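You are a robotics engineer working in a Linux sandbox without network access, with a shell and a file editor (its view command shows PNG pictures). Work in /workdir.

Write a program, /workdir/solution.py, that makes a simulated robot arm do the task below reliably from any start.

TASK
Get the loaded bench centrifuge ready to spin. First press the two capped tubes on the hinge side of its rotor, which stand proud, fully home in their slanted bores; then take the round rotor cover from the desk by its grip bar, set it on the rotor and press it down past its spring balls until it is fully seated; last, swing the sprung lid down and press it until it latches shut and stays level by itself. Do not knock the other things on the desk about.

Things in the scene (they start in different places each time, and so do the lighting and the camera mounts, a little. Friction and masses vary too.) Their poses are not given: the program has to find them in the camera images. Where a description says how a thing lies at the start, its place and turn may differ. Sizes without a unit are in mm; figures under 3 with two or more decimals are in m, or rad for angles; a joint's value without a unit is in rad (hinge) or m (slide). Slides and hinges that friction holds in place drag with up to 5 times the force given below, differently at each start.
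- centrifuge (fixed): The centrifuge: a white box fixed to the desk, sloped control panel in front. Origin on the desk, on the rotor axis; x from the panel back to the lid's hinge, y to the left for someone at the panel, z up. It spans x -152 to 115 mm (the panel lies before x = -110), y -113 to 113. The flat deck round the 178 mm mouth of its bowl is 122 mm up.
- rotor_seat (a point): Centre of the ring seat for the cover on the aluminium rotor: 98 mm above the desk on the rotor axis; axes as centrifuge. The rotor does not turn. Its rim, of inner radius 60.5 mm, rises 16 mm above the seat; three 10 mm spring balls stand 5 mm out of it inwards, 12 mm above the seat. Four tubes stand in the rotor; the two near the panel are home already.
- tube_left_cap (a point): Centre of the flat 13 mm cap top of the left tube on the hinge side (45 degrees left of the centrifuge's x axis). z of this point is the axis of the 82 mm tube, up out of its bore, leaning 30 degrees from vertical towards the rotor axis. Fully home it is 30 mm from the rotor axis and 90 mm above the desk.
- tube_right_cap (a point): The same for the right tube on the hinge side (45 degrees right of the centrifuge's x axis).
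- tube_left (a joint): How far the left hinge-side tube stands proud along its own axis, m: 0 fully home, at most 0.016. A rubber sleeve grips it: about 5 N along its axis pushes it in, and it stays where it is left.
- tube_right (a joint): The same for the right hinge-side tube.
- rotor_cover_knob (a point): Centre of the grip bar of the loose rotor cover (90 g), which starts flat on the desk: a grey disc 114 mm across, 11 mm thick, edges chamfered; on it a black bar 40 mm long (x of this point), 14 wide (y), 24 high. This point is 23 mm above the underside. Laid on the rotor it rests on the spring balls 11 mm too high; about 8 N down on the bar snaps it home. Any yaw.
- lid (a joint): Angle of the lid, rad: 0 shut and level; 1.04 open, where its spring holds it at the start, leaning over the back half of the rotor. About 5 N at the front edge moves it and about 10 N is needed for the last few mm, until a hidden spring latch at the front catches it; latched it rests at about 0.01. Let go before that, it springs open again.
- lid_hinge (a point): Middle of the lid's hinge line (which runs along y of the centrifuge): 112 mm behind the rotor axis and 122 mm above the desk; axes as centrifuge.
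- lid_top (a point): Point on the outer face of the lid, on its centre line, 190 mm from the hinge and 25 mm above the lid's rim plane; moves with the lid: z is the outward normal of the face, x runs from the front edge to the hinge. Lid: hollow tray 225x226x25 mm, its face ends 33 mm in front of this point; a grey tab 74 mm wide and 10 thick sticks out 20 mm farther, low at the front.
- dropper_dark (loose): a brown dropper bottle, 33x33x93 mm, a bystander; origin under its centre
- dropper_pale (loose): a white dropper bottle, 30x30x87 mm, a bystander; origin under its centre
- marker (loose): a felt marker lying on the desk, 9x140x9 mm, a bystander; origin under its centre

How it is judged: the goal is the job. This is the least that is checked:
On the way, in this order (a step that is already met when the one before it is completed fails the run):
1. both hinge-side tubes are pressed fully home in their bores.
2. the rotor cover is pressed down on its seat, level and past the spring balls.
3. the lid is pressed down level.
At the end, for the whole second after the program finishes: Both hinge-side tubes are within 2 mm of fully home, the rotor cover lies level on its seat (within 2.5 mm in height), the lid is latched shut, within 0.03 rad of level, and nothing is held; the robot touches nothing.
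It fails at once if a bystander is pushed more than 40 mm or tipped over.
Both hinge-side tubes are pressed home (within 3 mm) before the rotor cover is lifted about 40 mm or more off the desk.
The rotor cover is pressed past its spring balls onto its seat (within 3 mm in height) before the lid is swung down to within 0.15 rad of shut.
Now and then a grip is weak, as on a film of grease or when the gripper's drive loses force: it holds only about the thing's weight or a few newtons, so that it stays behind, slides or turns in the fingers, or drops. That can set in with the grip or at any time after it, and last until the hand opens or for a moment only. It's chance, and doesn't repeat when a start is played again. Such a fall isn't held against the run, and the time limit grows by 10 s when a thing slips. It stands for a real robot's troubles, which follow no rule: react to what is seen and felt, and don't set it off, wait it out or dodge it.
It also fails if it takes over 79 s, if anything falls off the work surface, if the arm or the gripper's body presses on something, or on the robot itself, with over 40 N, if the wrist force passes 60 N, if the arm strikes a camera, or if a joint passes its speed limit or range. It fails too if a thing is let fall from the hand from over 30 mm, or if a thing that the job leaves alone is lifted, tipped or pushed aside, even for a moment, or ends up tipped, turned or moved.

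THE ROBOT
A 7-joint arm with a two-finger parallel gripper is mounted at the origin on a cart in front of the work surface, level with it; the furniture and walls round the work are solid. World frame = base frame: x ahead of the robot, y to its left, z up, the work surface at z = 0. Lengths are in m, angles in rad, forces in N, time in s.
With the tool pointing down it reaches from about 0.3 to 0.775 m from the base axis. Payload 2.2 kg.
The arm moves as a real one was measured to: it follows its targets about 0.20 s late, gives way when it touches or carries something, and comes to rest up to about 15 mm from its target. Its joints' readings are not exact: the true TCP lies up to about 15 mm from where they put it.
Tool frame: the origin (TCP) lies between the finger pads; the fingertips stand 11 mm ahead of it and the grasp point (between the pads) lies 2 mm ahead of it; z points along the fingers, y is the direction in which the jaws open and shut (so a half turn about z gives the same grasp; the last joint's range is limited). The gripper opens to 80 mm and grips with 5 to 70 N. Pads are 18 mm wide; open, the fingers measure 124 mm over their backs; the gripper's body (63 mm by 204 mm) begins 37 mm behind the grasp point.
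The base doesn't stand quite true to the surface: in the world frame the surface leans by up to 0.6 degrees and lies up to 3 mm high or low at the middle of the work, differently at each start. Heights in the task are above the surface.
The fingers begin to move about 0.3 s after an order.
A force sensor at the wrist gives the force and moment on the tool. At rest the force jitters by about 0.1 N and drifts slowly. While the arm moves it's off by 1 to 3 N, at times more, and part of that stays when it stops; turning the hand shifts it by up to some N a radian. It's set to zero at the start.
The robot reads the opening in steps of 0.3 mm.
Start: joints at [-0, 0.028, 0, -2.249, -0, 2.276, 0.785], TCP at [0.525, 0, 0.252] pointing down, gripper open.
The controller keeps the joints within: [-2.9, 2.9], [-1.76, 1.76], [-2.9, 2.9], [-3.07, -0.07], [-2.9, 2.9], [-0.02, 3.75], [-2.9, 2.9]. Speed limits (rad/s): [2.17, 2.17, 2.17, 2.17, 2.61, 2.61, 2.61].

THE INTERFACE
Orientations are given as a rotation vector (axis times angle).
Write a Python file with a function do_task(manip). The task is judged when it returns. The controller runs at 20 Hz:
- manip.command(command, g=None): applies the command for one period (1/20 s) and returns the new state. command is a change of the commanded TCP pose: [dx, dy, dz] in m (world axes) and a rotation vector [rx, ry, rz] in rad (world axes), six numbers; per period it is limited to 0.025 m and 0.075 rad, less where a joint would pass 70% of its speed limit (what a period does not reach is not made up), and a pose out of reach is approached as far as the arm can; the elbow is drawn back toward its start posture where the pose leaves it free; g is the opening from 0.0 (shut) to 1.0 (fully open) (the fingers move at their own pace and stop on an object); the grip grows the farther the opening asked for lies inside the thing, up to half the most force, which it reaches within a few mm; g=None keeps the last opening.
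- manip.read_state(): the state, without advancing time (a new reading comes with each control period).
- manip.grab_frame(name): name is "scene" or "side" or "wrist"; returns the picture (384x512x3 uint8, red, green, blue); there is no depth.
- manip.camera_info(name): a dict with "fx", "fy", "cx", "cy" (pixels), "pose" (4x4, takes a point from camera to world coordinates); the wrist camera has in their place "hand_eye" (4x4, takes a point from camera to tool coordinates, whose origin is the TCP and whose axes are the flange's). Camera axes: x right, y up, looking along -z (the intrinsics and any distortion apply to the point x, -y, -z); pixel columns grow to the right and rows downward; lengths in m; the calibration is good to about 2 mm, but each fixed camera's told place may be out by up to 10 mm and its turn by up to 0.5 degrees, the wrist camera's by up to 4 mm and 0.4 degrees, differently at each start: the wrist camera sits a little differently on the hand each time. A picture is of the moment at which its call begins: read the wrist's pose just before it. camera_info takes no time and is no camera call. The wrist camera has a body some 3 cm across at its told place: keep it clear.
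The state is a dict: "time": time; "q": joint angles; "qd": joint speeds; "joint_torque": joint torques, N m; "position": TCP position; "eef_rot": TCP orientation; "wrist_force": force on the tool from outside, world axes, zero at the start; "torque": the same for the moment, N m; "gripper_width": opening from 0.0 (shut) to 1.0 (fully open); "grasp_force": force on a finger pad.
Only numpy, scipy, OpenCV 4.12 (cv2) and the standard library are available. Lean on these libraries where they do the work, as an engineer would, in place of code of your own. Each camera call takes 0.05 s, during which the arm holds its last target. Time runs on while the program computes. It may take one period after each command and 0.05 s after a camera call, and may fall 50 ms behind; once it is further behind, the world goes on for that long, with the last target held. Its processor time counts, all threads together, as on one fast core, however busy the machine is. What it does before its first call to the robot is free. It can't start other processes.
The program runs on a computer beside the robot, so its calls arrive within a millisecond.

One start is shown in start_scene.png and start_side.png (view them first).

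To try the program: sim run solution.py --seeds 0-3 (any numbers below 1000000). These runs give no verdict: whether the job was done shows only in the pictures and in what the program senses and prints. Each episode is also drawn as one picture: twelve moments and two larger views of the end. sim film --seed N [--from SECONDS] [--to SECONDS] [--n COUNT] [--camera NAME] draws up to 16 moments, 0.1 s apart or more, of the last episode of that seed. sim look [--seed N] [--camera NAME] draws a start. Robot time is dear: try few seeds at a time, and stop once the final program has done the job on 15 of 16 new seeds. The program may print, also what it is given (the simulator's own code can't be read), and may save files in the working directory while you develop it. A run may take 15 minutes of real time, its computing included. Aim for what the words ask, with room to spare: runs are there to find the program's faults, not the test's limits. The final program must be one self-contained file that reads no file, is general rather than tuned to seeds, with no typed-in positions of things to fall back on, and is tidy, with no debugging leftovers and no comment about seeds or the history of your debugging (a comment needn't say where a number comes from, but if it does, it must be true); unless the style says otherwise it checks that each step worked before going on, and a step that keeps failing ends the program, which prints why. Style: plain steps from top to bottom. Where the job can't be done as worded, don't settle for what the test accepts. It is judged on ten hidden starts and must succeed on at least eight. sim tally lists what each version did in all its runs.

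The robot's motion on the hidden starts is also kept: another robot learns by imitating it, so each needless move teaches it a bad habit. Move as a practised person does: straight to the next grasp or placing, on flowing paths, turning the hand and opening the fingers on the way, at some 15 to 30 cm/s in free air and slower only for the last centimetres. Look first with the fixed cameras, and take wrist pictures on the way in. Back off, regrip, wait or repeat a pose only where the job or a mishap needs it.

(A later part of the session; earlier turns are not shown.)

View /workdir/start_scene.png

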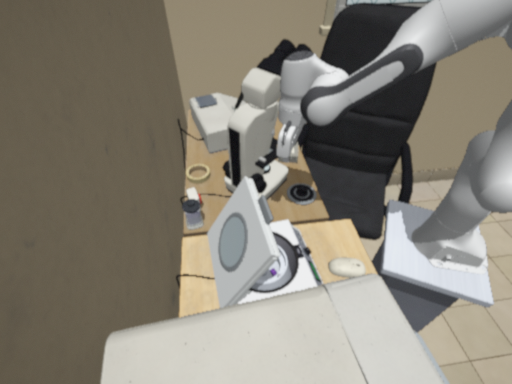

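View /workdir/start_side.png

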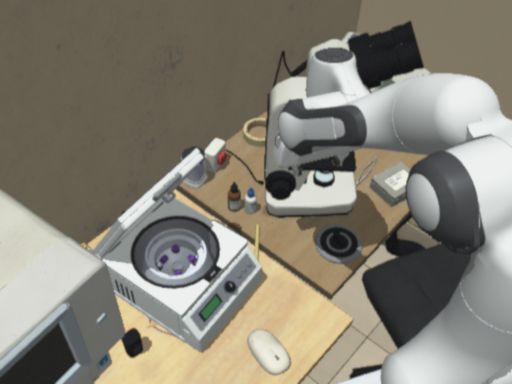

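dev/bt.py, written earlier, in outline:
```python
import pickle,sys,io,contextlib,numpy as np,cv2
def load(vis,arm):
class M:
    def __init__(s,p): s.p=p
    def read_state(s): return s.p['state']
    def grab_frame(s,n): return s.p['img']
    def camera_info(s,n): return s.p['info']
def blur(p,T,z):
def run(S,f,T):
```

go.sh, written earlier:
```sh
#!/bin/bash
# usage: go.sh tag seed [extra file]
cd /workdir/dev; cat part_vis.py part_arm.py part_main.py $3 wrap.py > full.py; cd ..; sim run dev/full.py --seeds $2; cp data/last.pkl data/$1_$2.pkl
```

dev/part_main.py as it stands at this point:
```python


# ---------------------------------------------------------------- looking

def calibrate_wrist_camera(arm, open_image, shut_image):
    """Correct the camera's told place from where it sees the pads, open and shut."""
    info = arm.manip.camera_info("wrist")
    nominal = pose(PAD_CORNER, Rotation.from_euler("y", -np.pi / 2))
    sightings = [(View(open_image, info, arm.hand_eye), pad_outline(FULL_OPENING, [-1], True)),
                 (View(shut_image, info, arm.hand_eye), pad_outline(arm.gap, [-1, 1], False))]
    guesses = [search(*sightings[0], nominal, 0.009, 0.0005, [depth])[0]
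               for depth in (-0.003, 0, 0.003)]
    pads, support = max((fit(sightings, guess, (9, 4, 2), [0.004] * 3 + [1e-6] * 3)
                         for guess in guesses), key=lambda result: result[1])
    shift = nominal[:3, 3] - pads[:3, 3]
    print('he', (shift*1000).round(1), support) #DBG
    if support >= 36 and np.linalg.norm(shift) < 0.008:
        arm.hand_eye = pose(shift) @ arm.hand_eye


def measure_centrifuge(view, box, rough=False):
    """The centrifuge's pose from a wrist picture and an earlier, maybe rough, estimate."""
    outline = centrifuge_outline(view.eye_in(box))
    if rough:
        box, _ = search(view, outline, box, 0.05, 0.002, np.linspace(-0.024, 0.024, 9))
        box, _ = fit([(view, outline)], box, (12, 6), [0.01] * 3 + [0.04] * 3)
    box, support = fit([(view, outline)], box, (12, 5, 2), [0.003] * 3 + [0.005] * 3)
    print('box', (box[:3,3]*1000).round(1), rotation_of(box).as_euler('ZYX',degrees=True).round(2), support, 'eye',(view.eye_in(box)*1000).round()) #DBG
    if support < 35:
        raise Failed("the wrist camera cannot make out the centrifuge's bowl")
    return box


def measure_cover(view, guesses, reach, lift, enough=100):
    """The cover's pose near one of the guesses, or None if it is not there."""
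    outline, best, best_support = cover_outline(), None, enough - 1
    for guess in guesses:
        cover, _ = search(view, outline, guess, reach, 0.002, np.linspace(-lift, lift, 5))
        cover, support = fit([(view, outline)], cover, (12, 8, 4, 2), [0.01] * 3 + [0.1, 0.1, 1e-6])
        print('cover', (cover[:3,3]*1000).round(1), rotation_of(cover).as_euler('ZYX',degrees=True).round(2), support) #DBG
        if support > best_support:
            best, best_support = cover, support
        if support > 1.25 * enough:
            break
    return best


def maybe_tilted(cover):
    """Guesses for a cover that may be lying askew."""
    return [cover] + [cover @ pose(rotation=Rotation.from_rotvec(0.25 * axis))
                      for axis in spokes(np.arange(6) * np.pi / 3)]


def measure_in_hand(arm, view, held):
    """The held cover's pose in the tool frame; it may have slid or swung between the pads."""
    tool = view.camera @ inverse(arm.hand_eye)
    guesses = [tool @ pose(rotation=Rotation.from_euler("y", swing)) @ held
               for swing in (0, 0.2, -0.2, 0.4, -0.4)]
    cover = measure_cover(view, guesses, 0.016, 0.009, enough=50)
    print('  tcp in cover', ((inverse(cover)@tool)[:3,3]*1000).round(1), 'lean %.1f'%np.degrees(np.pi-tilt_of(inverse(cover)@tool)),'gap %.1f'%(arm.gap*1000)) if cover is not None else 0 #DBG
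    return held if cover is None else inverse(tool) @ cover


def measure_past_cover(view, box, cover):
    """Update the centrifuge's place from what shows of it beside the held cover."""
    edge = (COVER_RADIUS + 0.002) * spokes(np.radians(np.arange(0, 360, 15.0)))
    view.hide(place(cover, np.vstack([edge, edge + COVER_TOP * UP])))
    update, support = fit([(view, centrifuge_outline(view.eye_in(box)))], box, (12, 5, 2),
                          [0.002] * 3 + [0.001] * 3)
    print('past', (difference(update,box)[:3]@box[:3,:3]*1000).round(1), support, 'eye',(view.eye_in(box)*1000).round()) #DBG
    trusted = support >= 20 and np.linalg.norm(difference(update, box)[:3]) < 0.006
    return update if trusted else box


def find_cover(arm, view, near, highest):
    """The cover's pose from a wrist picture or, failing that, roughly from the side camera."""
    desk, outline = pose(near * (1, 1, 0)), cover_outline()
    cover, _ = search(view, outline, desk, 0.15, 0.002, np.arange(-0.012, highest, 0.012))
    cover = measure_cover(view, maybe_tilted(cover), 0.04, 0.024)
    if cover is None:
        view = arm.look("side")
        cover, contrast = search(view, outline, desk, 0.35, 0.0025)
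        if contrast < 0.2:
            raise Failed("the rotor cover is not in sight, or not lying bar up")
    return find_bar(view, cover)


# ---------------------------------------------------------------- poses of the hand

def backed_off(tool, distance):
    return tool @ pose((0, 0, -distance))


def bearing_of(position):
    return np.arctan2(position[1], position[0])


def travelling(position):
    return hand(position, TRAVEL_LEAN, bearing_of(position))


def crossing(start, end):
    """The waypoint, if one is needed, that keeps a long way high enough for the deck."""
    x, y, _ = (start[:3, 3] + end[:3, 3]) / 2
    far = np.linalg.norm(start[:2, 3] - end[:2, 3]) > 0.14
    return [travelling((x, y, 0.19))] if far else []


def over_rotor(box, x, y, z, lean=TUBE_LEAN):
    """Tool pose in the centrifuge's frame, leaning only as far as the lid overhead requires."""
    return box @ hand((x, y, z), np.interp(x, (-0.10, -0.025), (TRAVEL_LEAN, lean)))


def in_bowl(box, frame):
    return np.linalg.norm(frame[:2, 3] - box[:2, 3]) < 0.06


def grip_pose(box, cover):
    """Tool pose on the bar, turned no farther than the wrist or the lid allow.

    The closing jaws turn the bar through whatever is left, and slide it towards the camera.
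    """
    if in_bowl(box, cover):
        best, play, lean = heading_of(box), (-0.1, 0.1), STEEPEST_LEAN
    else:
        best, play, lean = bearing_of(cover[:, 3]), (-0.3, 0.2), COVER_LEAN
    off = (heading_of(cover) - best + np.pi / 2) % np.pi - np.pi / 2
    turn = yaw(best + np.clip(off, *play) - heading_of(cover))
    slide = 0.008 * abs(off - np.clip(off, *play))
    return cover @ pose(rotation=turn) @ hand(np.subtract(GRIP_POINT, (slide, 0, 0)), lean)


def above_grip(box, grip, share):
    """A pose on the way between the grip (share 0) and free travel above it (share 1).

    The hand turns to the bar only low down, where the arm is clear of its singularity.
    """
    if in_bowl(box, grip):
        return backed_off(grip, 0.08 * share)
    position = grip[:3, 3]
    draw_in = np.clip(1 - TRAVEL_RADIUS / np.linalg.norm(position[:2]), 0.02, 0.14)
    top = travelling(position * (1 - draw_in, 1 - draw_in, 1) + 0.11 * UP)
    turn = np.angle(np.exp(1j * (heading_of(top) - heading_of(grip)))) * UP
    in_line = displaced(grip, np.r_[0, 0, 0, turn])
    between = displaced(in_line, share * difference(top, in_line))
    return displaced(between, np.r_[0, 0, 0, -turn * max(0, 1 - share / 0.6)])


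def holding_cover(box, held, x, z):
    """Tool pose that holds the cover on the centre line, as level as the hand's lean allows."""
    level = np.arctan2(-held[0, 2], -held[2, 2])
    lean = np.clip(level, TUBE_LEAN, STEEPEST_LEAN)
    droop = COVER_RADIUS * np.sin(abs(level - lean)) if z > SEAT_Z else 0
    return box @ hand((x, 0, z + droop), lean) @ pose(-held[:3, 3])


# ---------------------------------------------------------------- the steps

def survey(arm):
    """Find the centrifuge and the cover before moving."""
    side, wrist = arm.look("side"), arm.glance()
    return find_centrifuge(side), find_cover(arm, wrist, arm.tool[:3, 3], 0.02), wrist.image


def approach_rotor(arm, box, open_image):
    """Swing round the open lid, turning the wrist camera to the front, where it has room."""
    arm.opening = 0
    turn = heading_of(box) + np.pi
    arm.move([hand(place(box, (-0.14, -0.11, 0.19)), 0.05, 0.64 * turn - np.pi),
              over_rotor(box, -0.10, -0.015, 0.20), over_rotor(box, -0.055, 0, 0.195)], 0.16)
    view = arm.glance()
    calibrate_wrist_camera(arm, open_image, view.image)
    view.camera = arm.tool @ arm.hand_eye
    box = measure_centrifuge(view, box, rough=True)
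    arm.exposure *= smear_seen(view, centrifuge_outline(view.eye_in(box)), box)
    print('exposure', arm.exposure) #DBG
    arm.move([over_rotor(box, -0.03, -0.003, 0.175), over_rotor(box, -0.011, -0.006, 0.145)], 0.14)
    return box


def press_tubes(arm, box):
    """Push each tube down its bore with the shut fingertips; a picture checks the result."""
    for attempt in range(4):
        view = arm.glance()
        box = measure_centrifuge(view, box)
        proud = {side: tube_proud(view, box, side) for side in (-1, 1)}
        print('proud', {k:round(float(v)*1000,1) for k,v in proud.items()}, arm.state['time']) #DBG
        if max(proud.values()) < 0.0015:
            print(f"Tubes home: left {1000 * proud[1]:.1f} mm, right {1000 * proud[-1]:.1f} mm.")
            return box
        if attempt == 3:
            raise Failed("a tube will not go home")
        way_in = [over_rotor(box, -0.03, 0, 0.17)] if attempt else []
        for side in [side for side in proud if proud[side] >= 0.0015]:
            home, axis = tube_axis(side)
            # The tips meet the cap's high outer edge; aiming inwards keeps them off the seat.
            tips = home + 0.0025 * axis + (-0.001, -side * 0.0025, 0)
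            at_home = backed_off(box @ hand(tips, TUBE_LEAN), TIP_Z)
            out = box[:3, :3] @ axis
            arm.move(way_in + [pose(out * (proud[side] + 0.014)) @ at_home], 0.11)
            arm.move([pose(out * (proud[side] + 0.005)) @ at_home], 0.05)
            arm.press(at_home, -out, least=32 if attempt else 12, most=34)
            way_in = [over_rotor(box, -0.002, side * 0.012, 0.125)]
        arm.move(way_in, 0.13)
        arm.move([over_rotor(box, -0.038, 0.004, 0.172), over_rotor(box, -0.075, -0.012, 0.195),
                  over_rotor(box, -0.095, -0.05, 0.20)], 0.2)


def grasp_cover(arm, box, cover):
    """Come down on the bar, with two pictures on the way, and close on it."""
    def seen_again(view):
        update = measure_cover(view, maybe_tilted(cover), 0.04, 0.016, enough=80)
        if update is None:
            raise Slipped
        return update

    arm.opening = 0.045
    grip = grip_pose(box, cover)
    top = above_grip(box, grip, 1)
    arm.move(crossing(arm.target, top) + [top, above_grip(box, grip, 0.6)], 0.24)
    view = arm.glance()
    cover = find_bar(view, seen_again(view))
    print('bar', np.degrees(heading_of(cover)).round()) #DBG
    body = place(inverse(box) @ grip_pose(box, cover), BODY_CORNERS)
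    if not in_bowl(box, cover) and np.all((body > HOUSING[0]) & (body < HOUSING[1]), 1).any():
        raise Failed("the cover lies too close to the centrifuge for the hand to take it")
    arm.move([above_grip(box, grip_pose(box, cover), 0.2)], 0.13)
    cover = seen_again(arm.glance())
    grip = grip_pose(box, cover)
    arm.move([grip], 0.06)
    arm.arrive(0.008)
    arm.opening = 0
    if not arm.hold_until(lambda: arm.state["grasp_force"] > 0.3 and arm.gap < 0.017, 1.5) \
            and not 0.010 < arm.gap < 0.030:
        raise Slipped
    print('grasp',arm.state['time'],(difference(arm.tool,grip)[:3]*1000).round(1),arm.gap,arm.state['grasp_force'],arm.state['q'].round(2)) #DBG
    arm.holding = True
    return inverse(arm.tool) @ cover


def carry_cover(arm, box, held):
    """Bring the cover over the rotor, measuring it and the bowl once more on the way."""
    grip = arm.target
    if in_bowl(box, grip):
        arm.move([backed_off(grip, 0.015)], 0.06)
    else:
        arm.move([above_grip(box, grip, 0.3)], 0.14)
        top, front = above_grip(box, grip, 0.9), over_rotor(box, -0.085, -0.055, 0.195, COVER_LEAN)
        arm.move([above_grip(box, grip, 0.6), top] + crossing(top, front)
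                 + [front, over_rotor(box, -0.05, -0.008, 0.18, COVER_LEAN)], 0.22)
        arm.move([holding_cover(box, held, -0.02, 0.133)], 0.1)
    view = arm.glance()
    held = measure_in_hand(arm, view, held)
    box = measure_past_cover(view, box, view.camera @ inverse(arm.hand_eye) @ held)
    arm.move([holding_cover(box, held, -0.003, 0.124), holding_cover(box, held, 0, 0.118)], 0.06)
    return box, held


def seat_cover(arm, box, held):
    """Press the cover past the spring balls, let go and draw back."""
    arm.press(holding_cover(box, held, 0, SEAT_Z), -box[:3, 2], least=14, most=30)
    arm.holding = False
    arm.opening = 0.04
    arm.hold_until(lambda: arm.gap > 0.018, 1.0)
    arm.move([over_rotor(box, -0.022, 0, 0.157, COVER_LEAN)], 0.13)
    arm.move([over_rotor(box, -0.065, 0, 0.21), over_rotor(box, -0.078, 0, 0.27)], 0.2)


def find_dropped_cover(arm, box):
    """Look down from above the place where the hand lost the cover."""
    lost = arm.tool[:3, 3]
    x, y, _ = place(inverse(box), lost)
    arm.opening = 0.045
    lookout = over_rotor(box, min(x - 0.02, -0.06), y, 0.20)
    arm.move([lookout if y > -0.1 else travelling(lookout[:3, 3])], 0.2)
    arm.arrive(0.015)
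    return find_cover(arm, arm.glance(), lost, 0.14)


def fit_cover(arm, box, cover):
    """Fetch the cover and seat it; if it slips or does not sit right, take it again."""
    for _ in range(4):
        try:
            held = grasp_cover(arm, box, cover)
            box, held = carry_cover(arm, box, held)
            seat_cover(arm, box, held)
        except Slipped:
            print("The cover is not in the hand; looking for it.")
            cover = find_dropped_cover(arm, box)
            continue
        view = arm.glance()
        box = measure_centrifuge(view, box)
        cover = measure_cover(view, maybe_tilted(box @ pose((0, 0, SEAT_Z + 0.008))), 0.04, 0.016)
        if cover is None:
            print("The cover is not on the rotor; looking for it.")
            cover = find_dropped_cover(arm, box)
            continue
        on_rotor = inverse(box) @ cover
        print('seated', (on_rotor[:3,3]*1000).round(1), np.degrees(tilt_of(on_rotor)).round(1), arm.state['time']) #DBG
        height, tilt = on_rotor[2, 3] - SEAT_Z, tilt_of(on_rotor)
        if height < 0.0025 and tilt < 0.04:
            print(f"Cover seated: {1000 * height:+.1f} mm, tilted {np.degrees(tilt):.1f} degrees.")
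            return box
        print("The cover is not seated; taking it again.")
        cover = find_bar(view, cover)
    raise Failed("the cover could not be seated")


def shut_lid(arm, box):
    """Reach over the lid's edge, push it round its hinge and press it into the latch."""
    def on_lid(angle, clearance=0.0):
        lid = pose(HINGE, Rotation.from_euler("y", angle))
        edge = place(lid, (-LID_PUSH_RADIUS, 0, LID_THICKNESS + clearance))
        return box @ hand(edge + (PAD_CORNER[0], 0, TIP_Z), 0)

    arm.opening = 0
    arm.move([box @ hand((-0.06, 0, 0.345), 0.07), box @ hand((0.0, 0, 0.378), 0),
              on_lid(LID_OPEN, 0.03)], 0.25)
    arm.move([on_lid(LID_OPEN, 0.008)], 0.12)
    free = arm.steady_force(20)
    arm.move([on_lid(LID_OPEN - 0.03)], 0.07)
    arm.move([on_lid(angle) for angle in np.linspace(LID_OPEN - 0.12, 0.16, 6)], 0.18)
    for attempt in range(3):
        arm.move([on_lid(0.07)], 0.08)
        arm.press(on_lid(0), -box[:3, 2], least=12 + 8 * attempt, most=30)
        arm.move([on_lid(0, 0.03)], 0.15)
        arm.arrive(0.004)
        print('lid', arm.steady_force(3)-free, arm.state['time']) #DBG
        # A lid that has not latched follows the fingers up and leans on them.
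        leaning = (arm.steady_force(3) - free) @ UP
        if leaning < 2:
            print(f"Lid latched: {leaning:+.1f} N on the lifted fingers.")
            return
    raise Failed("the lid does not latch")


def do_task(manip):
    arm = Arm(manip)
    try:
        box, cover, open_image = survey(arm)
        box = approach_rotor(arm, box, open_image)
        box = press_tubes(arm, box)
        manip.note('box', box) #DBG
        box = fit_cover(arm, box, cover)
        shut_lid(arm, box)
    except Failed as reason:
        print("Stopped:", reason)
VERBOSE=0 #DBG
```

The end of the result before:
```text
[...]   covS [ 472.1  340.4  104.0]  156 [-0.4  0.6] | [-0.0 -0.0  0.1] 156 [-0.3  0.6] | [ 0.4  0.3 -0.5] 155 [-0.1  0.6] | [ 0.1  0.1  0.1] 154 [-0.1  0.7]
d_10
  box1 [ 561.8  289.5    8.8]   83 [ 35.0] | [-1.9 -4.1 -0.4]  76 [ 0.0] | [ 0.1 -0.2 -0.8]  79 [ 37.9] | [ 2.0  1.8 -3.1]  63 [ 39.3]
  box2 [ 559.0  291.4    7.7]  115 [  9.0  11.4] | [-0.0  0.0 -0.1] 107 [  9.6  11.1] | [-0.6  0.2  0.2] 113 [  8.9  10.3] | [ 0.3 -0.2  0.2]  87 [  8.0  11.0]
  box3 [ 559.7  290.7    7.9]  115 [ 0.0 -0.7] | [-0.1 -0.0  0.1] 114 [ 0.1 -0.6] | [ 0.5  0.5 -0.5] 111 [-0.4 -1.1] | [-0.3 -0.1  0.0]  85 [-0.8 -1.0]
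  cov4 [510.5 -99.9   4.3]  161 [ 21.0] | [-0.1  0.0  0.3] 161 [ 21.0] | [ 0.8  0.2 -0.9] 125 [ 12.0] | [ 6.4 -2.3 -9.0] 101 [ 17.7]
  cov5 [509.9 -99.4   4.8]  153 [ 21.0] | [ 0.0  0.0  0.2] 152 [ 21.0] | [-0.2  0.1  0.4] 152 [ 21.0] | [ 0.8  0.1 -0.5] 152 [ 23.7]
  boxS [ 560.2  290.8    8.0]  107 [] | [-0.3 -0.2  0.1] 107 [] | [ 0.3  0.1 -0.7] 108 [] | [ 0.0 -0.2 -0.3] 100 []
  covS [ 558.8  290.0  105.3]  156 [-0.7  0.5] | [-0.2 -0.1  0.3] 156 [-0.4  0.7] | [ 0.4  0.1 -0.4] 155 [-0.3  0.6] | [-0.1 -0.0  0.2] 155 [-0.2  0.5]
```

```bash
cd /workdir/dev && ./go.sh f 100
```

```text
seed 100: ran (31.33 s, 0.08 s of it while the program computed)
  peaks (forces smoothed over 0.04 s; joint_speed as a share of its limit): {'wrist_N': 26.16, 'joint_speed': 0.69}
  printed:
    cover [511.7 -36.1   3.3] [ 0.01 -0.8  -0.94] 175
    he [2.7 0.6 1.8] 48
    box [541.1 302.7   6.4] [22.54 -0.78  0.22] 66 eye [-209.  -23.  263.]
    exposure 0.027193835836753867
    box [538.4 303.1   5.7] [22.33 -0.98  0.39] 103 eye [-139.  -25.  236.]
    proud {-1: 11.2, 1: 14.4} 3.7833
      press end 5.43 f=21.6 short=0.1 [ 0.8 -1.6  0.8]
      press end 7.38 f=20.6 short=0.4 [-0.2  1.4  0.7]
    box [539.7 302.9   5.5] [22.18 -1.06  0.39] 106 eye [-144.  -23.  236.]
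    proud {-1: -0.7, 1: 0.6} 8.3833
    Tubes home: left 0.6 mm, right -0.7 mm.
    cover [515.9 -32.8   3.5] [39.03 -1.52 -1.16] 162
    bar 33.0
    cover [514.5 -32.7   4.6] [33.03 -1.45 -0.86] 134
    grasp 11.7833 [2.5 0.8 0.5] 0.014572919254658385 0.7615348467879812 [-0.36  0.56  0.24 -2.54 -0.03  3.54 -2.64]
    cover [489.  267.7 157. ] [48.21  4.35  2.44] 79
      tcp in cover [-2.5  1.  30.9] lean 24.7 gap 13.6
    past [-0.3 -0.4  0.5] 42 eye [-153.  -37.  235.]
      press end 16.28 f=14.1 short=-2.6 [-1.9 -1.9 -0.1]
    box [540.  303.1   5.4] [22.08 -1.06  0.56] 102 eye [-150.  -24.  255.]
    cover [542.5 302.9 110. ] [21.92 -9.46  1.59] 141
    seated [  4.1  -0.  104.5] 8.5 17.6333
    The cover is not seated; taking it again.
    cover [535.5 305.1 108.2] [-17.19  -5.1    7.51] 165
    bar 31.0
    cover [534.1 302.8 106.8] [31.06 -8.43  1.08] 164
    grasp 20.9333 [ 2.4  1.5 -2.3] 0.014572919254658385 8.425305319251493 [-0.12  0.53  0.53 -2.05 -2.37  3.02 -0.24]
    cover [534.3 302.  107. ] [ 30.76 -10.7   -0.18] 79
      tcp in cover [-2.8 -0.1 29.2] lean 30.7 gap 14.0
    past [ 6.1 -3.3 -3.4] 6 eye [-117.  -33.  141.]
      press end 23.68 f=18.6 short=-1.2 [ 2.5 -0.2  0. ]
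    box [539.7 302.3   4.9] [22.07 -0.95  0.43] 100 eye [-158.  -23.  264.]
    cover [539.  301.3 102.3] [22.07 -1.63  0.51] 153
    seated [ 0.5  0.1 97.5] 0.7 25.3833
    Cover seated: -0.5 mm, tilted 0.7 degrees.
      press end 29.18 f=17.2 short=-1.2 [1.2 1.7 0. ]
    lid [0.3466 0.0622 0.0195] 29.9333
    Lid latched: +0.0 N on the lifted fingers.
seed 100 drawn, picture: /workdir/pics/film_31_100.png
1 run
```

```bash
cd /workdir/dev && python3 - <<'E'
from bt import *
np.set_printoptions(precision=1,suppress=True,floatmode='fixed',sign=' ',linewidth=200)
D=pickle.load(open('/workdir/data/f_100.pkl','rb')); box=dict(D['notes'])['box']
for c,g,s in D['log']:
    if 14.6<s['time']<17.4 or (17.4<s['time']<26 and round(s['time']*20)%5==0):
        T=N.inverse(box)@N.tool_pose(s)
        print('%.2f'%s['time'],T[:3,3]*1000,'lean %.1f'%np.degrees(np.pi-N.tilt_of(T)),np.array(s['wrist_force'])@box[:3,:3],'g %.2f gap %.1f gf %.1f'%(g,s['gripper_width']*80,s['grasp_force']),np.array2string(np.array(s['q']),precision=2))
E
cd ..; sim film --seed 100 --from 15.2 --to 17.45 --n 16 --camera wrist
```

```text
14.63 [-31.5   0.1 163.8] lean 23.1 [-0.1  2.6 -1.7] g 0.00 gap 13.6 gf 19.6 [ 0.50  0.26 -0.01 -2.37 -0.28  3.04 -1.99]
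14.68 [-28.0  -0.6 162.6] lean 23.5 [-0.5  2.7 -1.1] g 0.00 gap 13.6 gf 19.6 [ 0.51  0.27 -0.03 -2.36 -0.29  3.05 -1.98]
14.73 [-24.6  -1.2 161.9] lean 23.8 [ 0.0  2.5 -1.0] g 0.00 gap 13.6 gf 19.6 [ 0.52  0.28 -0.04 -2.35 -0.29  3.06 -1.98]
14.78 [-21.5  -1.5 161.3] lean 24.0 [-0.3  2.1 -1.0] g 0.00 gap 13.6 gf 19.6 [ 0.53  0.28 -0.05 -2.34 -0.29  3.06 -1.98]
14.83 [-18.2  -1.5 161.0] lean 24.2 [-0.2  2.5 -0.4] g 0.00 gap 13.6 gf 19.6 [ 0.53  0.29 -0.05 -2.33 -0.29  3.06 -1.98]
14.88 [-15.1  -1.4 160.8] lean 24.3 [-0.1  2.8 -0.7] g 0.00 gap 13.6 gf 19.6 [ 0.53  0.30 -0.05 -2.32 -0.29  3.06 -1.98]
14.93 [-12.2  -1.1 160.5] lean 24.4 [-0.1  2.6 -0.3] g 0.00 gap 13.6 gf 19.6 [ 0.53  0.31 -0.05 -2.31 -0.29  3.06 -1.98]
14.98 [ -9.5  -0.8 159.9] lean 24.7 [-0.3  3.0 -0.8] g 0.00 gap 13.6 gf 19.6 [ 0.53  0.31 -0.05 -2.30 -0.29  3.06 -1.98]
15.03 [ -7.1  -0.8 158.9] lean 25.0 [ 0.0  2.9 -0.6] g 0.00 gap 13.6 gf 19.6 [ 0.53  0.32 -0.05 -2.30 -0.29  3.07 -1.98]
15.08 [ -5.5  -0.9 157.2] lean 25.2 [-0.5  2.3 -0.4] g 0.00 gap 13.6 gf 19.6 [ 0.53  0.33 -0.05 -2.29 -0.29  3.08 -1.97]
15.13 [ -4.5  -1.2 154.8] lean 25.2 [-0.1  1.9 -0.7] g 0.00 gap 13.6 gf 19.6 [ 0.53  0.34 -0.06 -2.29 -0.29  3.08 -1.97]
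15.18 [ -4.1  -1.3 152.2] lean 25.2 [-0.2  2.1 -1.0] g 0.00 gap 13.6 gf 19.6 [ 0.54  0.34 -0.06 -2.29 -0.29  3.09 -1.97]
15.23 [ -4.0  -1.1 149.6] lean 25.1 [-0.2  1.9 -1.5] g 0.00 gap 13.6 gf 19.6 [ 0.54  0.35 -0.07 -2.29 -0.29  3.09 -1.97]
15.28 [ -4.1  -0.6 147.1] lean 25.0 [-0.1  2.1 -1.4] g 0.00 gap 13.6 gf 19.6 [ 0.55  0.36 -0.07 -2.28 -0.29  3.09 -1.97]
15.33 [ -4.2   0.0 145.1] lean 24.9 [ 0.0  2.5 -1.0] g 0.00 gap 13.6 gf 19.6 [ 0.55  0.36 -0.07 -2.28 -0.29  3.09 -1.97]
15.38 [ -4.1   0.6 143.4] lean 24.8 [-0.1  2.5 -1.3] g 0.00 gap 13.6 gf 19.6 [ 0.55  0.37 -0.07 -2.28 -0.29  3.09 -1.97]
15.43 [ -3.9   1.0 142.0] lean 24.8 [-0.0  2.8 -0.9] g 0.00 gap 13.6 gf 19.6 [ 0.55  0.37 -0.07 -2.28 -0.29  3.10 -1.97]
15.48 [ -3.6   1.1 140.8] lean 24.8 [-0.9  2.7 -0.3] g 0.00 gap 13.6 gf 19.6 [ 0.55  0.37 -0.07 -2.28 -0.29  3.10 -1.97]
15.53 [ -3.5   1.0 139.6] lean 24.8 [-1.0  2.0  0.8] g 0.00 gap 13.6 gf 19.6 [ 0.55  0.38 -0.07 -2.28 -0.29  3.10 -1.97]
15.58 [ -3.1   0.9 139.0] lean 24.9 [-1.1  3.0  1.8] g 0.00 gap 13.6 gf 19.6 [ 0.55  0.38 -0.08 -2.28 -0.29  3.10 -1.97]
15.63 [ -2.8   0.8 138.6] lean 25.0 [-0.9  3.0  1.9] g 0.00 gap 13.6 gf 19.6 [ 0.56  0.38 -0.08 -2.28 -0.29  3.11 -1.97]
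15.68 [ -2.4   0.8 138.1] lean 25.1 [-0.8  3.0  2.1] g 0.00 gap 14.0 gf 19.6 [ 0.56  0.38 -0.08 -2.27 -0.29  3.11 -1.97]
15.73 [ -2.2   0.7 137.2] lean 25.2 [-0.6  3.2  2.5] g 0.00 gap 14.0 gf 19.6 [ 0.56  0.39 -0.08 -2.27 -0.29  3.11 -1.97]
15.78 [ -2.1   0.8 136.0] lean 25.2 [-0.5  2.8  1.9] g 0.00 gap 14.0 gf 19.6 [ 0.56  0.39 -0.08 -2.27 -0.28  3.12 -1.97]
15.83 [ -2.0   0.9 134.4] lean 25.1 [-0.8  3.0  2.1] g 0.00 gap 14.0 gf 19.6 [ 0.56  0.39 -0.08 -2.27 -0.28  3.12 -1.97]
15.88 [ -2.0   0.9 132.9] lean 25.1 [-0.9  3.0  4.7] g 0.00 gap 14.0 gf 21.0 [ 0.56  0.40 -0.08 -2.27 -0.28  3.12 -1.97]
15.93 [ -1.5   0.9 132.3] lean 25.2 [-1.5  2.8  6.1] g 0.00 gap 14.0 gf 20.0 [ 0.56  0.40 -0.08 -2.27 -0.28  3.13 -1.97]
15.98 [ -1.2   0.9 132.1] lean 25.3 [-1.5  3.0  5.8] g 0.00 gap 14.0 gf 19.7 [ 0.56  0.40 -0.09 -2.27 -0.27  3.13 -1.97]
16.03 [ -0.9   0.9 131.9] lean 25.3 [-1.7  3.1  7.0] g 0.00 gap 14.0 gf 19.8 [ 0.57  0.40 -0.09 -2.27 -0.27  3.13 -1.97]
16.08 [ -0.7   0.9 131.5] lean 25.4 [-1.2  3.2  7.1] g 0.00 gap 14.0 gf 19.8 [ 0.57  0.40 -0.09 -2.27 -0.27  3.13 -1.97]
16.13 [ -0.4   0.9 131.0] lean 25.5 [-1.2  2.6  8.2] g 0.00 gap 14.0 gf 19.9 [ 0.57  0.41 -0.09 -2.27 -0.27  3.13 -1.97]
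16.18 [ -0.3   0.7 130.1] lean 25.5 [-0.1  2.9  3.3] g 0.00 gap 14.0 gf 17.1 [ 0.57  0.41 -0.09 -2.27 -0.27  3.14 -1.97]
16.23 [ -0.9   0.1 127.6] lean 25.3 [-1.1  3.8 10.1] g 0.00 gap 13.6 gf 38.7 [ 0.57  0.41 -0.09 -2.27 -0.26  3.14 -1.98]
16.28 [ -0.5   0.2 126.8] lean 25.4 [-2.9  3.4 13.0] g 0.00 gap 13.6 gf 39.0 [ 0.57  0.42 -0.09 -2.27 -0.26  3.14 -1.98]
16.33 [ -0.5   0.6 126.8] lean 25.4 [-4.0  2.2 14.3] g 0.50 gap 13.6 gf 38.9 [ 0.57  0.42 -0.09 -2.27 -0.26  3.14 -1.98]
16.38 [ -0.4   0.6 126.8] lean 25.4 [-5.1  3.1 14.9] g 0.50 gap 13.6 gf 38.9 [ 0.58  0.42 -0.10 -2.27 -0.26  3.14 -1.99]
16.43 [ -0.3   0.7 127.2] lean 25.4 [-5.6  3.6  9.9] g 0.50 gap 13.6 gf 38.7 [ 0.58  0.42 -0.10 -2.27 -0.26  3.14 -1.99]
16.48 [ -0.4   0.7 127.6] lean 25.3 [-1.0  5.1  3.9] g 0.50 gap 13.6 gf 38.4 [ 0.58  0.41 -0.10 -2.27 -0.25  3.14 -2.00]
16.53 [ -0.6   0.6 128.0] lean 25.2 [ 1.2  5.1  0.7] g 0.50 gap 13.6 gf 38.2 [ 0.58  0.41 -0.10 -2.27 -0.25  3.13 -2.00]
16.58 [ -0.8   0.3 128.2] lean 25.0 [ 0.7  5.3  0.3] g 0.50 gap 13.6 gf 38.1 [ 0.58  0.41 -0.10 -2.27 -0.25  3.13 -2.00]
16.63 [ -1.0  -0.3 128.5] lean 24.9 [ 0.8  2.2  2.2] g 0.50 gap 15.8 gf 1.1 [ 0.58  0.41 -0.10 -2.27 -0.24  3.13 -2.01]
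16.68 [ -1.3  -1.5 128.8] lean 24.7 [ 0.3  1.7  0.9] g 0.50 gap 19.8 gf 0.4 [ 0.58  0.41 -0.10 -2.27 -0.24  3.12 -2.01]
16.73 [ -1.5  -2.6 128.9] lean 24.5 [ 0.0  1.7  0.7] g 0.50 gap 24.5 gf 0.4 [ 0.58  0.41 -0.10 -2.27 -0.23  3.11 -2.01]
16.78 [ -1.7  -3.4 128.8] lean 24.4 [ 0.1  1.2  1.1] g 0.50 gap 29.5 gf 0.6 [ 0.58  0.41 -0.10 -2.27 -0.23  3.11 -2.01]
16.83 [ -2.0  -4.1 128.7] lean 24.3 [ 0.7  1.2  1.2] g 0.50 gap 34.1 gf 0.7 [ 0.58  0.40 -0.10 -2.27 -0.23  3.11 -2.02]
16.88 [ -2.8  -4.5 128.8] lean 24.3 [ 0.8  1.9  0.7] g 0.50 gap 37.8 gf 0.3 [ 0.58  0.40 -0.10 -2.27 -0.22  3.11 -2.02]
16.93 [ -4.3  -4.6 129.0] lean 24.2 [ 0.8  2.8  0.5] g 0.50 gap 39.4 gf 0.1 [ 0.58  0.40 -0.10 -2.28 -0.22  3.11 -2.02]
16.98 [ -6.5  -4.3 129.4] lean 24.1 [ 0.2  2.4 -0.0] g 0.50 gap 39.7 gf 0.0 [ 0.58  0.39 -0.10 -2.28 -0.22  3.11 -2.02]
17.03 [ -9.1  -3.6 130.2] lean 24.0 [-0.0  2.5 -0.1] g 0.50 gap 40.0 gf 0.0 [ 0.58  0.39 -0.10 -2.29 -0.22  3.11 -2.02]
17.08 [-11.8  -2.7 132.0] lean 24.0 [-0.2  2.7 -0.5] g 0.50 gap 40.0 gf 0.0 [ 0.58  0.38 -0.10 -2.30 -0.22  3.11 -2.02]
17.13 [-14.5  -1.7 134.8] lean 24.1 [-0.0  2.9  0.1] g 0.50 gap 40.0 gf 0.0 [ 0.59  0.37 -0.10 -2.31 -0.22  3.11 -2.02]
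17.18 [-16.8  -0.7 138.9] lean 24.2 [-0.1  2.8 -0.8] g 0.50 gap 40.0 gf 0.0 [ 0.59  0.35 -0.10 -2.32 -0.22  3.11 -2.02]
17.23 [-19.3  -0.6 143.7] lean 24.2 [ 0.6  3.3 -1.0] g 0.50 gap 40.0 gf 0.0 [ 0.59  0.33 -0.10 -2.33 -0.22  3.10 -2.02]
17.28 [-22.0  -1.7 149.1] lean 24.0 [ 0.6  2.3 -1.2] g 0.50 gap 40.0 gf 0.0 [ 0.59  0.31 -0.10 -2.34 -0.21  3.09 -2.03]
17.33 [-25.4  -3.0 155.2] lean 23.4 [ 0.1  2.0 -0.4] g 0.50 gap 40.0 gf 0.0 [ 0.59  0.29 -0.10 -2.35 -0.20  3.06 -2.04]
17.38 [-29.4  -4.2 161.9] lean 22.6 [-0.4  1.6 -0.2] g 0.50 gap 40.0 gf 0.0 [ 0.59  0.26 -0.09 -2.36 -0.19  3.03 -2.05]
17.48 [-39.1  -4.9 177.5] lean 20.4 [ 0.3  2.0 -0.3] g 0.50 gap 40.0 gf 0.0 [ 0.58  0.20 -0.08 -2.38 -0.16  2.95 -2.08]
17.73 [-65.3   0.8 223.0] lean 15.6 [-0.0  2.8  2.0] g 0.56 gap 40.0 gf 0.0 [ 0.57  0.05 -0.05 -2.40 -0.08  2.74 -2.15]
17.98 [-76.2   1.0 256.1] lean 15.6 [-0.2  2.9  1.5] g 0.56 gap 40.0 gf 0.0 [ 0.57 -0.05 -0.04 -2.42 -0.06  2.66 -2.16]
18.23 [-78.2  -1.2 252.4] lean 20.1 [-0.1  2.1  0.4] g 0.56 gap 45.0 gf 0.0 [ 0.55 -0.06 -0.03 -2.48 -0.13  2.78 -2.09]
18.48 [-78.6   1.2 230.8] lean 26.1 [-0.5  2.2 -1.2] g 0.56 gap 45.0 gf 0.0 [ 0.51 -0.01 -0.02 -2.54 -0.39  2.98 -1.84]
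18.73 [-77.4   4.0 219.0] lean 30.5 [-1.0  2.6  0.0] g 0.56 gap 45.0 gf 0.0 [ 0.50  0.04 -0.06 -2.53 -0.77  3.10 -1.48]
18.98 [-67.6   2.1 216.1] lean 34.0 [ 0.2  2.7  0.4] g 0.56 gap 45.0 gf 0.0 [ 0.56  0.09 -0.18 -2.45 -1.21  3.15 -1.06]
19.48 [-57.4   8.7 199.9] lean 38.5 [-0.3  2.7  0.3] g 0.56 gap 45.0 gf 0.0 [ 0.58  0.18 -0.19 -2.27 -1.92  3.15 -0.32]
19.73 [-48.5   5.2 185.1] lean 40.2 [ 0.2  2.7 -0.2] g 0.56 gap 45.0 gf 0.0 [ 0.42  0.23 -0.01 -2.21 -2.20  3.11 -0.07]
19.98 [-35.8   1.7 166.6] lean 41.3 [-0.0  2.7  1.6] g 0.56 gap 45.0 gf 0.0 [ 0.25  0.31  0.18 -2.14 -2.39  3.08  0.05]
20.23 [-17.8   0.1 136.2] lean 41.4 [-0.2  2.5 -0.4] g 0.56 gap 45.0 gf 0.0 [ 0.04  0.45  0.39 -2.05 -2.57  3.06  0.05]
20.48 [ -5.6  -0.3 123.4] lean 40.6 [-0.6  1.8 -0.2] g 0.00 gap 45.0 gf 0.0 [-0.02  0.53  0.44 -2.00 -2.50  3.07 -0.08]
20.73 [ -5.9   7.7 128.6] lean 40.8 [-0.1  3.0  0.1] g 0.00 gap 34.1 gf 0.0 [-0.07  0.53  0.50 -2.02 -2.42  3.04 -0.18]
20.98 [ -8.9   0.6 128.5] lean 40.4 [-0.1  2.2 -1.2] g 0.00 gap 14.0 gf 34.1 [-0.13  0.53  0.54 -2.05 -2.36  3.02 -0.25]
21.48 [-13.3   0.7 135.8] lean 40.4 [ 0.8  2.1 -0.6] g 0.00 gap 14.0 gf 34.1 [-0.21  0.52  0.62 -2.09 -2.30  3.00 -0.33]
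21.73 [-14.9   3.5 143.7] lean 38.6 [-0.1  2.5 -0.6] g 0.00 gap 14.0 gf 34.1 [-0.20  0.49  0.61 -2.11 -2.13  3.01 -0.49]
21.98 [-13.2   0.1 148.8] lean 35.8 [-0.2  2.2 -0.7] g 0.00 gap 14.0 gf 34.1 [-0.15  0.46  0.54 -2.14 -1.88  3.03 -0.69]
22.23 [-11.4   0.8 152.4] lean 33.3 [-0.3  2.7 -1.5] g 0.00 gap 14.0 gf 34.1 [-0.10  0.43  0.49 -2.16 -1.63  3.03 -0.88]
22.48 [ -4.7  -1.2 151.8] lean 31.5 [ 0.2  2.7 -0.5] g 0.00 gap 14.0 gf 34.1 [-0.06  0.43  0.45 -2.17 -1.45  3.02 -1.02]
22.73 [ -3.4  -2.7 142.6] lean 30.8 [-0.3  2.2 -0.9] g 0.00 gap 14.0 gf 34.1 [ 0.00  0.44  0.39 -2.16 -1.44  3.02 -1.02]
22.98 [ -2.7  -1.6 137.7] lean 30.7 [-5.3  0.2  6.0] g 0.00 gap 13.6 gf 34.4 [ 0.06  0.44  0.32 -2.15 -1.43  3.04 -1.02]
23.23 [ -3.5  -1.4 135.2] lean 31.1 [-7.5  1.0 10.3] g 0.00 gap 13.6 gf 34.7 [ 0.12  0.44  0.25 -2.14 -1.45  3.08 -0.98]
23.48 [ -3.9   0.5 132.0] lean 31.2 [-11.3   1.1  13.4] g 0.00 gap 13.6 gf 35.0 [ 0.18  0.44  0.20 -2.14 -1.47  3.09 -0.94]
23.73 [ -4.5   1.0 125.6] lean 30.9 [-12.7   1.0  18.2] g 0.50 gap 13.6 gf 35.0 [ 0.21  0.46  0.16 -2.13 -1.48  3.11 -0.93]
23.98 [ -3.5   1.2 125.4] lean 30.1 [-13.0   0.8   7.5] g 0.50 gap 13.6 gf 35.0 [ 0.22  0.46  0.15 -2.14 -1.38  3.12 -1.02]
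24.23 [  2.0  -1.1 126.6] lean 30.1 [ 0.3  2.3  0.6] g 0.50 gap 34.1 gf 0.0 [ 0.25  0.46  0.13 -2.14 -1.33  3.11 -1.08]
24.48 [ -3.7  -0.8 128.5] lean 29.4 [-0.4  2.0 -0.5] g 0.50 gap 40.0 gf 0.0 [ 0.27  0.44  0.11 -2.16 -1.26  3.11 -1.13]
24.73 [-13.6  -0.7 147.6] lean 27.0 [ 1.0  2.6 -0.2] g 0.50 gap 40.0 gf 0.0 [ 0.18  0.37  0.22 -2.25 -0.97  3.07 -1.41]
24.98 [-31.2  -2.5 172.2] lean 22.8 [ 0.6  2.6  0.2] g 0.50 gap 40.0 gf 0.0 [ 0.05  0.27  0.40 -2.33 -0.63  2.96 -1.72]
25.23 [-53.5   0.2 193.7] lean 18.0 [ 0.0  2.8 -0.1] g 0.50 gap 40.0 gf 0.0 [ 0.01  0.16  0.49 -2.39 -0.34  2.84 -1.96]
25.48 [-69.2  -2.2 223.1] lean 14.7 [-0.1  1.9 -0.4] g 0.00 gap 40.0 gf 0.0 [ 0.01  0.05  0.50 -2.40 -0.12  2.71 -2.12]
25.73 [-76.3  -0.6 257.6] lean 13.0 [-0.3  3.1 -1.0] g 0.00 gap 40.0 gf 0.0 [ 0.05 -0.04  0.48 -2.38 -0.03  2.59 -2.19]
25.98 [-71.3   1.2 308.3] lean 8.3 [ 0.0  2.8  0.2] g 0.00 gap 19.5 gf 0.0 [ 0.09 -0.08  0.43 -2.25  0.02  2.34 -2.22]
picture: /workdir/pics/part_6_100.png
```

```bash
cd /workdir/dev && cat fake.py clr.py
```

```text
from iksim import *
import sys,types,itertools
from multiprocessing import Pool
src=''.join(open(f).read() for f in ('part_vis.py','part_arm.py','part_main.py'))
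class Fake:
    def __init__(s): s.qc=Q0.copy();s.h=[Q0.copy()]*8;s.t=0;s.g=1;s.w=1;s.Q=[];s.S=[];s.ph=[];s.phase=''
    def read_state(s):
        q=np.mean(s.h[2:6],0);T=fk(q)
        return dict(time=s.t,q=q,qd=(s.h[2]-s.h[6])/.2,position=T[:3,3],eef_rot=Rot.from_matrix(T[:3,:3]).as_rotvec(),wrist_force=np.zeros(3),gripper_width=s.w,grasp_force=10)
    def command(s,c,g):
        T=fk(s.qc);s.qc,k=ikstep(s.qc,T[:3,3]+c[:3],Rot.from_rotvec(c[3:]).as_matrix()@T[:3,:3],q5=2.8);s.h=[s.qc]+s.h[:-1];s.t+=.05;s.w=max(g,.175)
        st=s.read_state();s.Q.append(st['q']);s.S.append(k);s.ph.append(s.phase);return st
    def camera_info(s,n): return dict(hand_eye=np.eye(4))
    def note(s,*a): pass
def run(a):
    bx,by,bh,cx,cy,ch,play=a
    S=types.ModuleType('s');exec(src,S.__dict__);S.print=lambda *a:0;S.PLAY=play
    S.JOINT_FRICTION*=0;S.JOINT_DRAG*=0;S.MEAN_LAG=0;S.measure_past_cover=lambda v,b,c:b
    box=S.pose((bx,by,0),S.yaw(np.radians(bh)));cov=S.pose((cx,cy,0),S.yaw(np.radians(ch)));m=Fake()
    V=types.SimpleNamespace(image=0,hide=lambda p:0);S.Arm.glance=lambda s:V
    S.survey=lambda arm:(box,cov,0);S.calibrate_wrist_camera=lambda *a:0;S.measure_centrifuge=lambda v,b,rough=0:box
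    pr=iter([.014,.014,0,0]);S.tube_proud=lambda *a:next(pr);S.measure_cover=lambda v,c,*a,**k:c[0] if c[0][2,3]<.05 else box@S.pose((0,0,.098));S.find_bar=lambda v,c:c;S.measure_in_hand=lambda a,v,h:h
    def press(arm,goal,d,least,most): arm.move([goal],.03);return 0
    S.Arm.press=press
    for n in ('approach_rotor','press_tubes','grasp_cover','carry_cover','seat_cover','shut_lid'):
        def w(*a,f=getattr(S,n),n=n): m.phase=n;return f(*a)
        setattr(S,n,w)
    S.do_task(m);Q=np.array(m.Q);qd=np.diff(Q,axis=0)/.05
    return a,Q,np.array(m.S),m.ph
if __name__=='__main__':
    play=float(sys.argv[1])
    A=[b+c+(play,) for b in [(.52,.305,22),(.46,.365,22),(.56,.31,37)] for c in [(.455,-.1,30),(.455,-.1,-30),(.455,0,-30),(.53,0,30),(.52,-.1,30)]]
    R=Pool(4).map(run,A);pickle.dump(R,open('/tmp/fake.pkl','wb'))
    for a,Q,S,ph in R:
        qd=abs(np.diff(Q,axis=0))/.05;i=ph.index('carry_cover')
        import clr;B=np.eye(4);B[:3,:3]=Rot.from_euler('z',a[2],degrees=True).as_matrix();B[:2,3]=a[:2];cl=[min(clr.clearance(dict(position=fk(q)[:3,3],eef_rot=Rot.from_matrix(fk(q)[:3,:3]).as_rotvec()),B)[0].values()) for q in Q];print(a[:6],[round(min(c for c,p in zip(cl,ph) if p==n)) for n in dict.fromkeys(ph) if n!='shut_lid'],'T %.1f'%(len(Q)*.05),'min',Q.min(0)[[0,2,3,4,6]].round(2),'max',Q.max(0)[[0,2,4,5]].round(2),'qd',qd.max(0)[[0,2,4,6]].round(2),'lim %.2f %s'%(S.max(),ph[S.argmax()]),'grip',Q[i,[0,2,4,6]].round(2),'tube',Q[ph.index('press_tubes')+30,[0,2,4]].round(2))
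from lib import *
import sys
def clearance(st,box):
    T=np.eye(4);T[:3,:3]=Rot.from_rotvec(st['eef_rot']).as_matrix();T[:3,3]=st['position'];M=np.linalg.inv(T)@box
    out={}
    for n,P in dict(hook=[(-.009,y,.293) for y in (-.012,0,.012)],tab=[(-.011,y,.332) for y in np.linspace(-.037,.037,7)],edge=[(-.001,y,.314) for y in np.linspace(-.113,.113,15)]).items():
        p=np.array(P)@M[:3,:3].T+M[:3,3]
        col=np.hypot(np.maximum(np.hypot(p[:,0],p[:,1])-.044,-.02).clip(0),np.maximum(p[:,2]+.101,0))+np.minimum(np.hypot(p[:,0],p[:,1])-.044,0)*(p[:,2]<-.101)
        hd=np.linalg.norm(np.maximum(abs(p-[0,0,-.07])-[.03,.104,.035],0),axis=1)
        fg=np.linalg.norm(np.maximum(abs(p-[0,0,-.012])-[.01,.03,.023],0),axis=1)
        out[n]=min(col.min(),hd.min(),fg.min())*1000
    return out,np.linalg.inv(M)
if __name__=='__main__':
    D=pickle.load(open(sys.argv[1],'rb'));box=dict(D['notes']).get('box')
    if box is None: box=np.eye(4);box[:3,:3]=Rot.from_euler('ZYX',[21.9,-1.6,.3],degrees=True).as_matrix();box[:3,3]=.520,.3045,.009
    for c,g,s in D['log']:
        if float(sys.argv[2])<=s['time']<=float(sys.argv[3]):
            o,M=clearance(s,box);print('%.2f'%s['time'],(M[:3,3]*1000).round(),'lean %.1f'%np.degrees(np.arctan2(M[0,2],-M[2,2])),{k:round(v) for k,v in o.items()},s['wrist_force'].round(1),s['joint_torque'].round(1))
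```

```bash
cd /workdir/dev && cp part_main.py part_main_old.txt && python3 - <<'E'
m=open('part_main.py').read()
m=m.replace('''    if in_bowl(box, cover):
        best, play, lean = heading_of(box), (-0.1, 0.1), STEEPEST_LEAN
    else:
''','''    if in_bowl(box, cover):
        # The lid overhead sets the hand's lean, however the cover may be tilted.
        _, _, normal, centre = (inverse(box) @ cover)[0]
        lean = np.interp(centre, (0, 0.02), (COVER_LEAN, STEEPEST_LEAN)) + np.arcsin(normal)
        best, play = heading_of(box), (-0.1, 0.1)
    else:
''')
m=m.replace('''    if in_bowl(box, grip):
        return backed_off(grip, 0.08 * share)
    position = grip[:3, 3]
    draw_in = np.clip(1 - TRAVEL_RADIUS / np.linalg.norm(position[:2]), 0.02, 0.14)
    top = travelling(position * (1 - draw_in, 1 - draw_in, 1) + 0.11 * UP)
''','''    if in_bowl(box, grip):
        top = over_rotor(box, -0.075, 0, 0.21)
    else:
        draw_in = np.clip(1 - TRAVEL_RADIUS / np.linalg.norm(grip[:2, 3]), 0.02, 0.14)
        top = travelling(grip[:3, 3] * (1 - draw_in, 1 - draw_in, 1) + 0.11 * UP)
''')
m=m.replace("least=14, most=30","least=22, most=32")
open('part_main.py','w').write(m)
E
cat > fake2.py <<'E'
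from fake import *
import clr
def run2(a):
    main,bx,by,bh,(x,y,z,pitch,roll,yw)=a
    S=types.ModuleType('s');exec(''.join(open(f).read() for f in ('part_vis.py','part_arm.py',main)),S.__dict__);S.print=lambda *a:0
    S.JOINT_FRICTION*=0;S.JOINT_DRAG*=0;S.MEAN_LAG=0;S.measure_past_cover=lambda v,b,c:b
    box=S.pose((bx,by,0),S.yaw(np.radians(bh)));cov=S.pose((.49,-.05,0));m=Fake()
    bad=box@S.pose((x,y,z),Rot.from_euler('YXZ',[pitch,roll,yw],degrees=True))
    V=types.SimpleNamespace(image=0,hide=lambda p:0,camera=np.eye(4));S.Arm.glance=lambda s:V;V.eye_in=lambda b:np.array([-.1,0,.2]);S.smear_seen=lambda *a:0
    S.calibrate_wrist_camera=lambda *a:0;S.measure_centrifuge=lambda v,b,rough=0:box
    pr=iter([.014,.014,0,0]);S.tube_proud=lambda *a:next(pr);S.measure_cover=lambda v,c,*a,**k:c[0];S.find_bar=lambda v,c:c;S.measure_in_hand=lambda a,v,h:h
    def press(arm,goal,d,least,most): arm.move([goal],.03);return 0
    S.Arm.press=press
    arm=S.Arm(m);S.approach_rotor(arm,box,0);S.press_tubes(arm,box)
    for c in (cov,bad):
        n=len(m.Q);h=S.grasp_cover(arm,box,c);k=len(m.Q);_,h=S.carry_cover(arm,box,h);S.seat_cover(arm,box,h)
    Q=np.array(m.Q[n:]);qd=abs(np.diff(Q,axis=0))/.05
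    cl=[min(clr.clearance(dict(position=fk(q)[:3,3],eef_rot=Rot.from_matrix(fk(q)[:3,:3]).as_rotvec()),box)[0].values()) for q in Q]
    return '%s clr %3.0f T %.1f q5 %5.2f..%5.2f q7min %5.2f qd5 %.2f lim %.2f'%(main[9:13],min(cl),len(Q)*.05,Q[:,4].min(),Q[:,4].max(),Q[:,6].min(),qd[:,4].max(),max(m.S[n:]))
if __name__=='__main__':
    C=[(.004,0,.104,-9,0,9),(-.004,0,.104,9,0,-20),(-.012,.006,.104,0,12,30),(-.022,0,.115,16,0,0),(.02,0,.115,-16,0,0),(0,-.02,.115,0,-16,0),(0,0,.109,0,0,0)]
    A=[(mn,)+b+(c,) for b in [(.54,.303,22),(.46,.365,22),(.56,.31,37)] for c in C for mn in ('part_main_old.txt','part_main.py')]
    R=Pool(4).map(run2,A)
    for a,o,n in zip(A[::2],R[::2],R[1::2]): print(a[1:4],a[4],'|',o,'|',n)
E
python3 fake2.py
```

```text
(0.54, 0.303, 22) (0.004, 0, 0.104, -9, 0, 9) | _old clr  26 T 5.4 q5 -1.27..-0.07 q7min -2.16 qd5 1.83 lim 2.00 | .py clr  12 T 4.0 q5 -0.30..-0.07 q7min -2.15 qd5 0.46 lim 1.00
(0.54, 0.303, 22) (-0.004, 0, 0.104, 9, 0, -20) | _old clr  16 T 3.9 q5 -0.60..-0.08 q7min -2.14 qd5 0.90 lim 1.00 | .py clr  19 T 3.8 q5 -0.46..-0.07 q7min -2.15 qd5 0.72 lim 1.00
(0.54, 0.303, 22) (-0.012, 0.006, 0.104, 0, 12, 30) | _old clr  28 T 5.5 q5 -0.13.. 0.67 q7min -2.88 qd5 1.48 lim 3.32 | .py clr  16 T 4.2 q5 -0.13.. 0.35 q7min -2.70 qd5 0.84 lim 1.00
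(0.54, 0.303, 22) (-0.022, 0, 0.115, 16, 0, 0) | _old clr   7 T 3.8 q5 -0.35..-0.08 q7min -2.15 qd5 0.53 lim 1.00 | .py clr  24 T 3.9 q5 -0.37..-0.07 q7min -2.15 qd5 0.54 lim 1.00
(0.54, 0.303, 22) (0.02, 0, 0.115, -16, 0, 0) | _old clr  27 T 6.0 q5 -2.69..-0.08 q7min -2.15 qd5 1.83 lim 1.56 | .py clr  12 T 4.1 q5 -0.40..-0.07 q7min -2.15 qd5 0.54 lim 1.00
(0.54, 0.303, 22) (0, -0.02, 0.115, 0, -16, 0) | _old clr  27 T 4.8 q5 -1.44..-0.09 q7min -2.14 qd5 1.16 lim 1.00 | .py clr  13 T 4.0 q5 -0.89..-0.07 q7min -2.15 qd5 0.99 lim 1.00
(0.54, 0.303, 22) (0, 0, 0.109, 0, 0, 0) | _old clr  27 T 4.2 q5 -0.82..-0.08 q7min -2.15 qd5 1.40 lim 1.00 | .py clr  14 T 3.6 q5 -0.30..-0.07 q7min -2.15 qd5 0.43 lim 1.00
(0.46, 0.365, 22) (0.004, 0, 0.104, -9, 0, 9) | _old clr  27 T 5.7 q5 -2.35..-0.16 q7min -1.89 qd5 1.83 lim 1.03 | .py clr  12 T 4.0 q5 -0.61..-0.15 q7min -1.90 qd5 0.79 lim 1.00
(0.46, 0.365, 22) (-0.004, 0, 0.104, 9, 0, -20) | _old clr  16 T 4.5 q5 -1.21..-0.17 q7min -1.88 qd5 1.11 lim 1.00 | .py clr  19 T 4.2 q5 -0.92..-0.15 q7min -1.90 qd5 1.04 lim 1.00
(0.46, 0.365, 22) (-0.012, 0.006, 0.104, 0, 12, 30) | _old clr  27 T 6.6 q5 -0.22.. 0.98 q7min -2.88 qd5 1.83 lim 4.54 | .py clr  16 T 4.6 q5 -0.22.. 0.19 q7min -2.36 qd5 0.77 lim 1.00
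(0.46, 0.365, 22) (-0.022, 0, 0.115, 16, 0, 0) | _old clr   7 T 4.2 q5 -0.75..-0.16 q7min -1.90 qd5 0.96 lim 1.00 | .py clr  23 T 4.3 q5 -0.85..-0.15 q7min -1.90 qd5 1.00 lim 1.00
(0.46, 0.365, 22) (0.02, 0, 0.115, -16, 0, 0) | _old clr  27 T 6.1 q5 -2.37..-0.16 q7min -1.89 qd5 1.56 lim 1.00 | .py clr  12 T 4.4 q5 -0.94..-0.15 q7min -1.90 qd5 1.03 lim 1.00
(0.46, 0.365, 22) (0, -0.02, 0.115, 0, -16, 0) | _old clr  27 T 4.9 q5 -1.59..-0.17 q7min -1.88 qd5 1.16 lim 1.00 | .py clr  13 T 4.0 q5 -0.97..-0.15 q7min -1.90 qd5 0.97 lim 1.00
(0.46, 0.365, 22) (0, 0, 0.109, 0, 0, 0) | _old clr  27 T 4.8 q5 -1.57..-0.16 q7min -1.89 qd5 1.43 lim 1.00 | .py clr  14 T 3.6 q5 -0.55..-0.15 q7min -1.90 qd5 0.83 lim 1.00
(0.56, 0.31, 37) (0.004, 0, 0.104, -9, 0, 9) | _old clr  28 T 4.5 q5 -0.02.. 0.32 q7min -2.88 qd5 0.79 lim 1.58 | .py clr  12 T 4.0 q5 -0.16.. 0.03 q7min -2.55 qd5 0.37 lim 1.00
(0.56, 0.31, 37) (-0.004, 0, 0.104, 9, 0, -20) | _old clr  17 T 3.6 q5 -0.30.. 0.03 q7min -2.54 qd5 0.68 lim 1.00 | .py clr  19 T 3.7 q5 -0.25.. 0.03 q7min -2.55 qd5 0.42 lim 1.00
(0.56, 0.31, 37) (-0.012, 0.006, 0.104, 0, 12, 30) | _old clr  28 T 4.7 q5 -0.02.. 0.35 q7min -2.88 qd5 0.99 lim 2.69 | .py clr  16 T 3.9 q5 -0.06.. 0.25 q7min -2.88 qd5 0.67 lim 1.00
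(0.56, 0.31, 37) (-0.022, 0, 0.115, 16, 0, 0) | _old clr   7 T 3.7 q5 -0.17.. 0.03 q7min -2.54 qd5 0.35 lim 1.00 | .py clr  24 T 3.8 q5 -0.15.. 0.03 q7min -2.55 qd5 0.32 lim 1.00
(0.56, 0.31, 37) (0.02, 0, 0.115, -16, 0, 0) | _old clr  28 T 4.9 q5 -0.02.. 0.39 q7min -2.88 qd5 0.91 lim 1.47 | .py clr  12 T 4.0 q5 -0.13.. 0.03 q7min -2.55 qd5 0.30 lim 1.00
(0.56, 0.31, 37) (0, -0.02, 0.115, 0, -16, 0) | _old clr  27 T 5.0 q5 -1.52.. 0.02 q7min -2.54 qd5 1.48 lim 1.00 | .py clr  13 T 4.0 q5 -0.83.. 0.03 q7min -2.55 qd5 1.12 lim 1.00
(0.56, 0.31, 37) (0, 0, 0.109, 0, 0, 0) | _old clr  28 T 3.8 q5 -0.02.. 0.13 q7min -2.66 qd5 0.30 lim 1.00 | .py clr  14 T 3.6 q5 -0.16.. 0.03 q7min -2.55 qd5 0.33 lim 1.00
```

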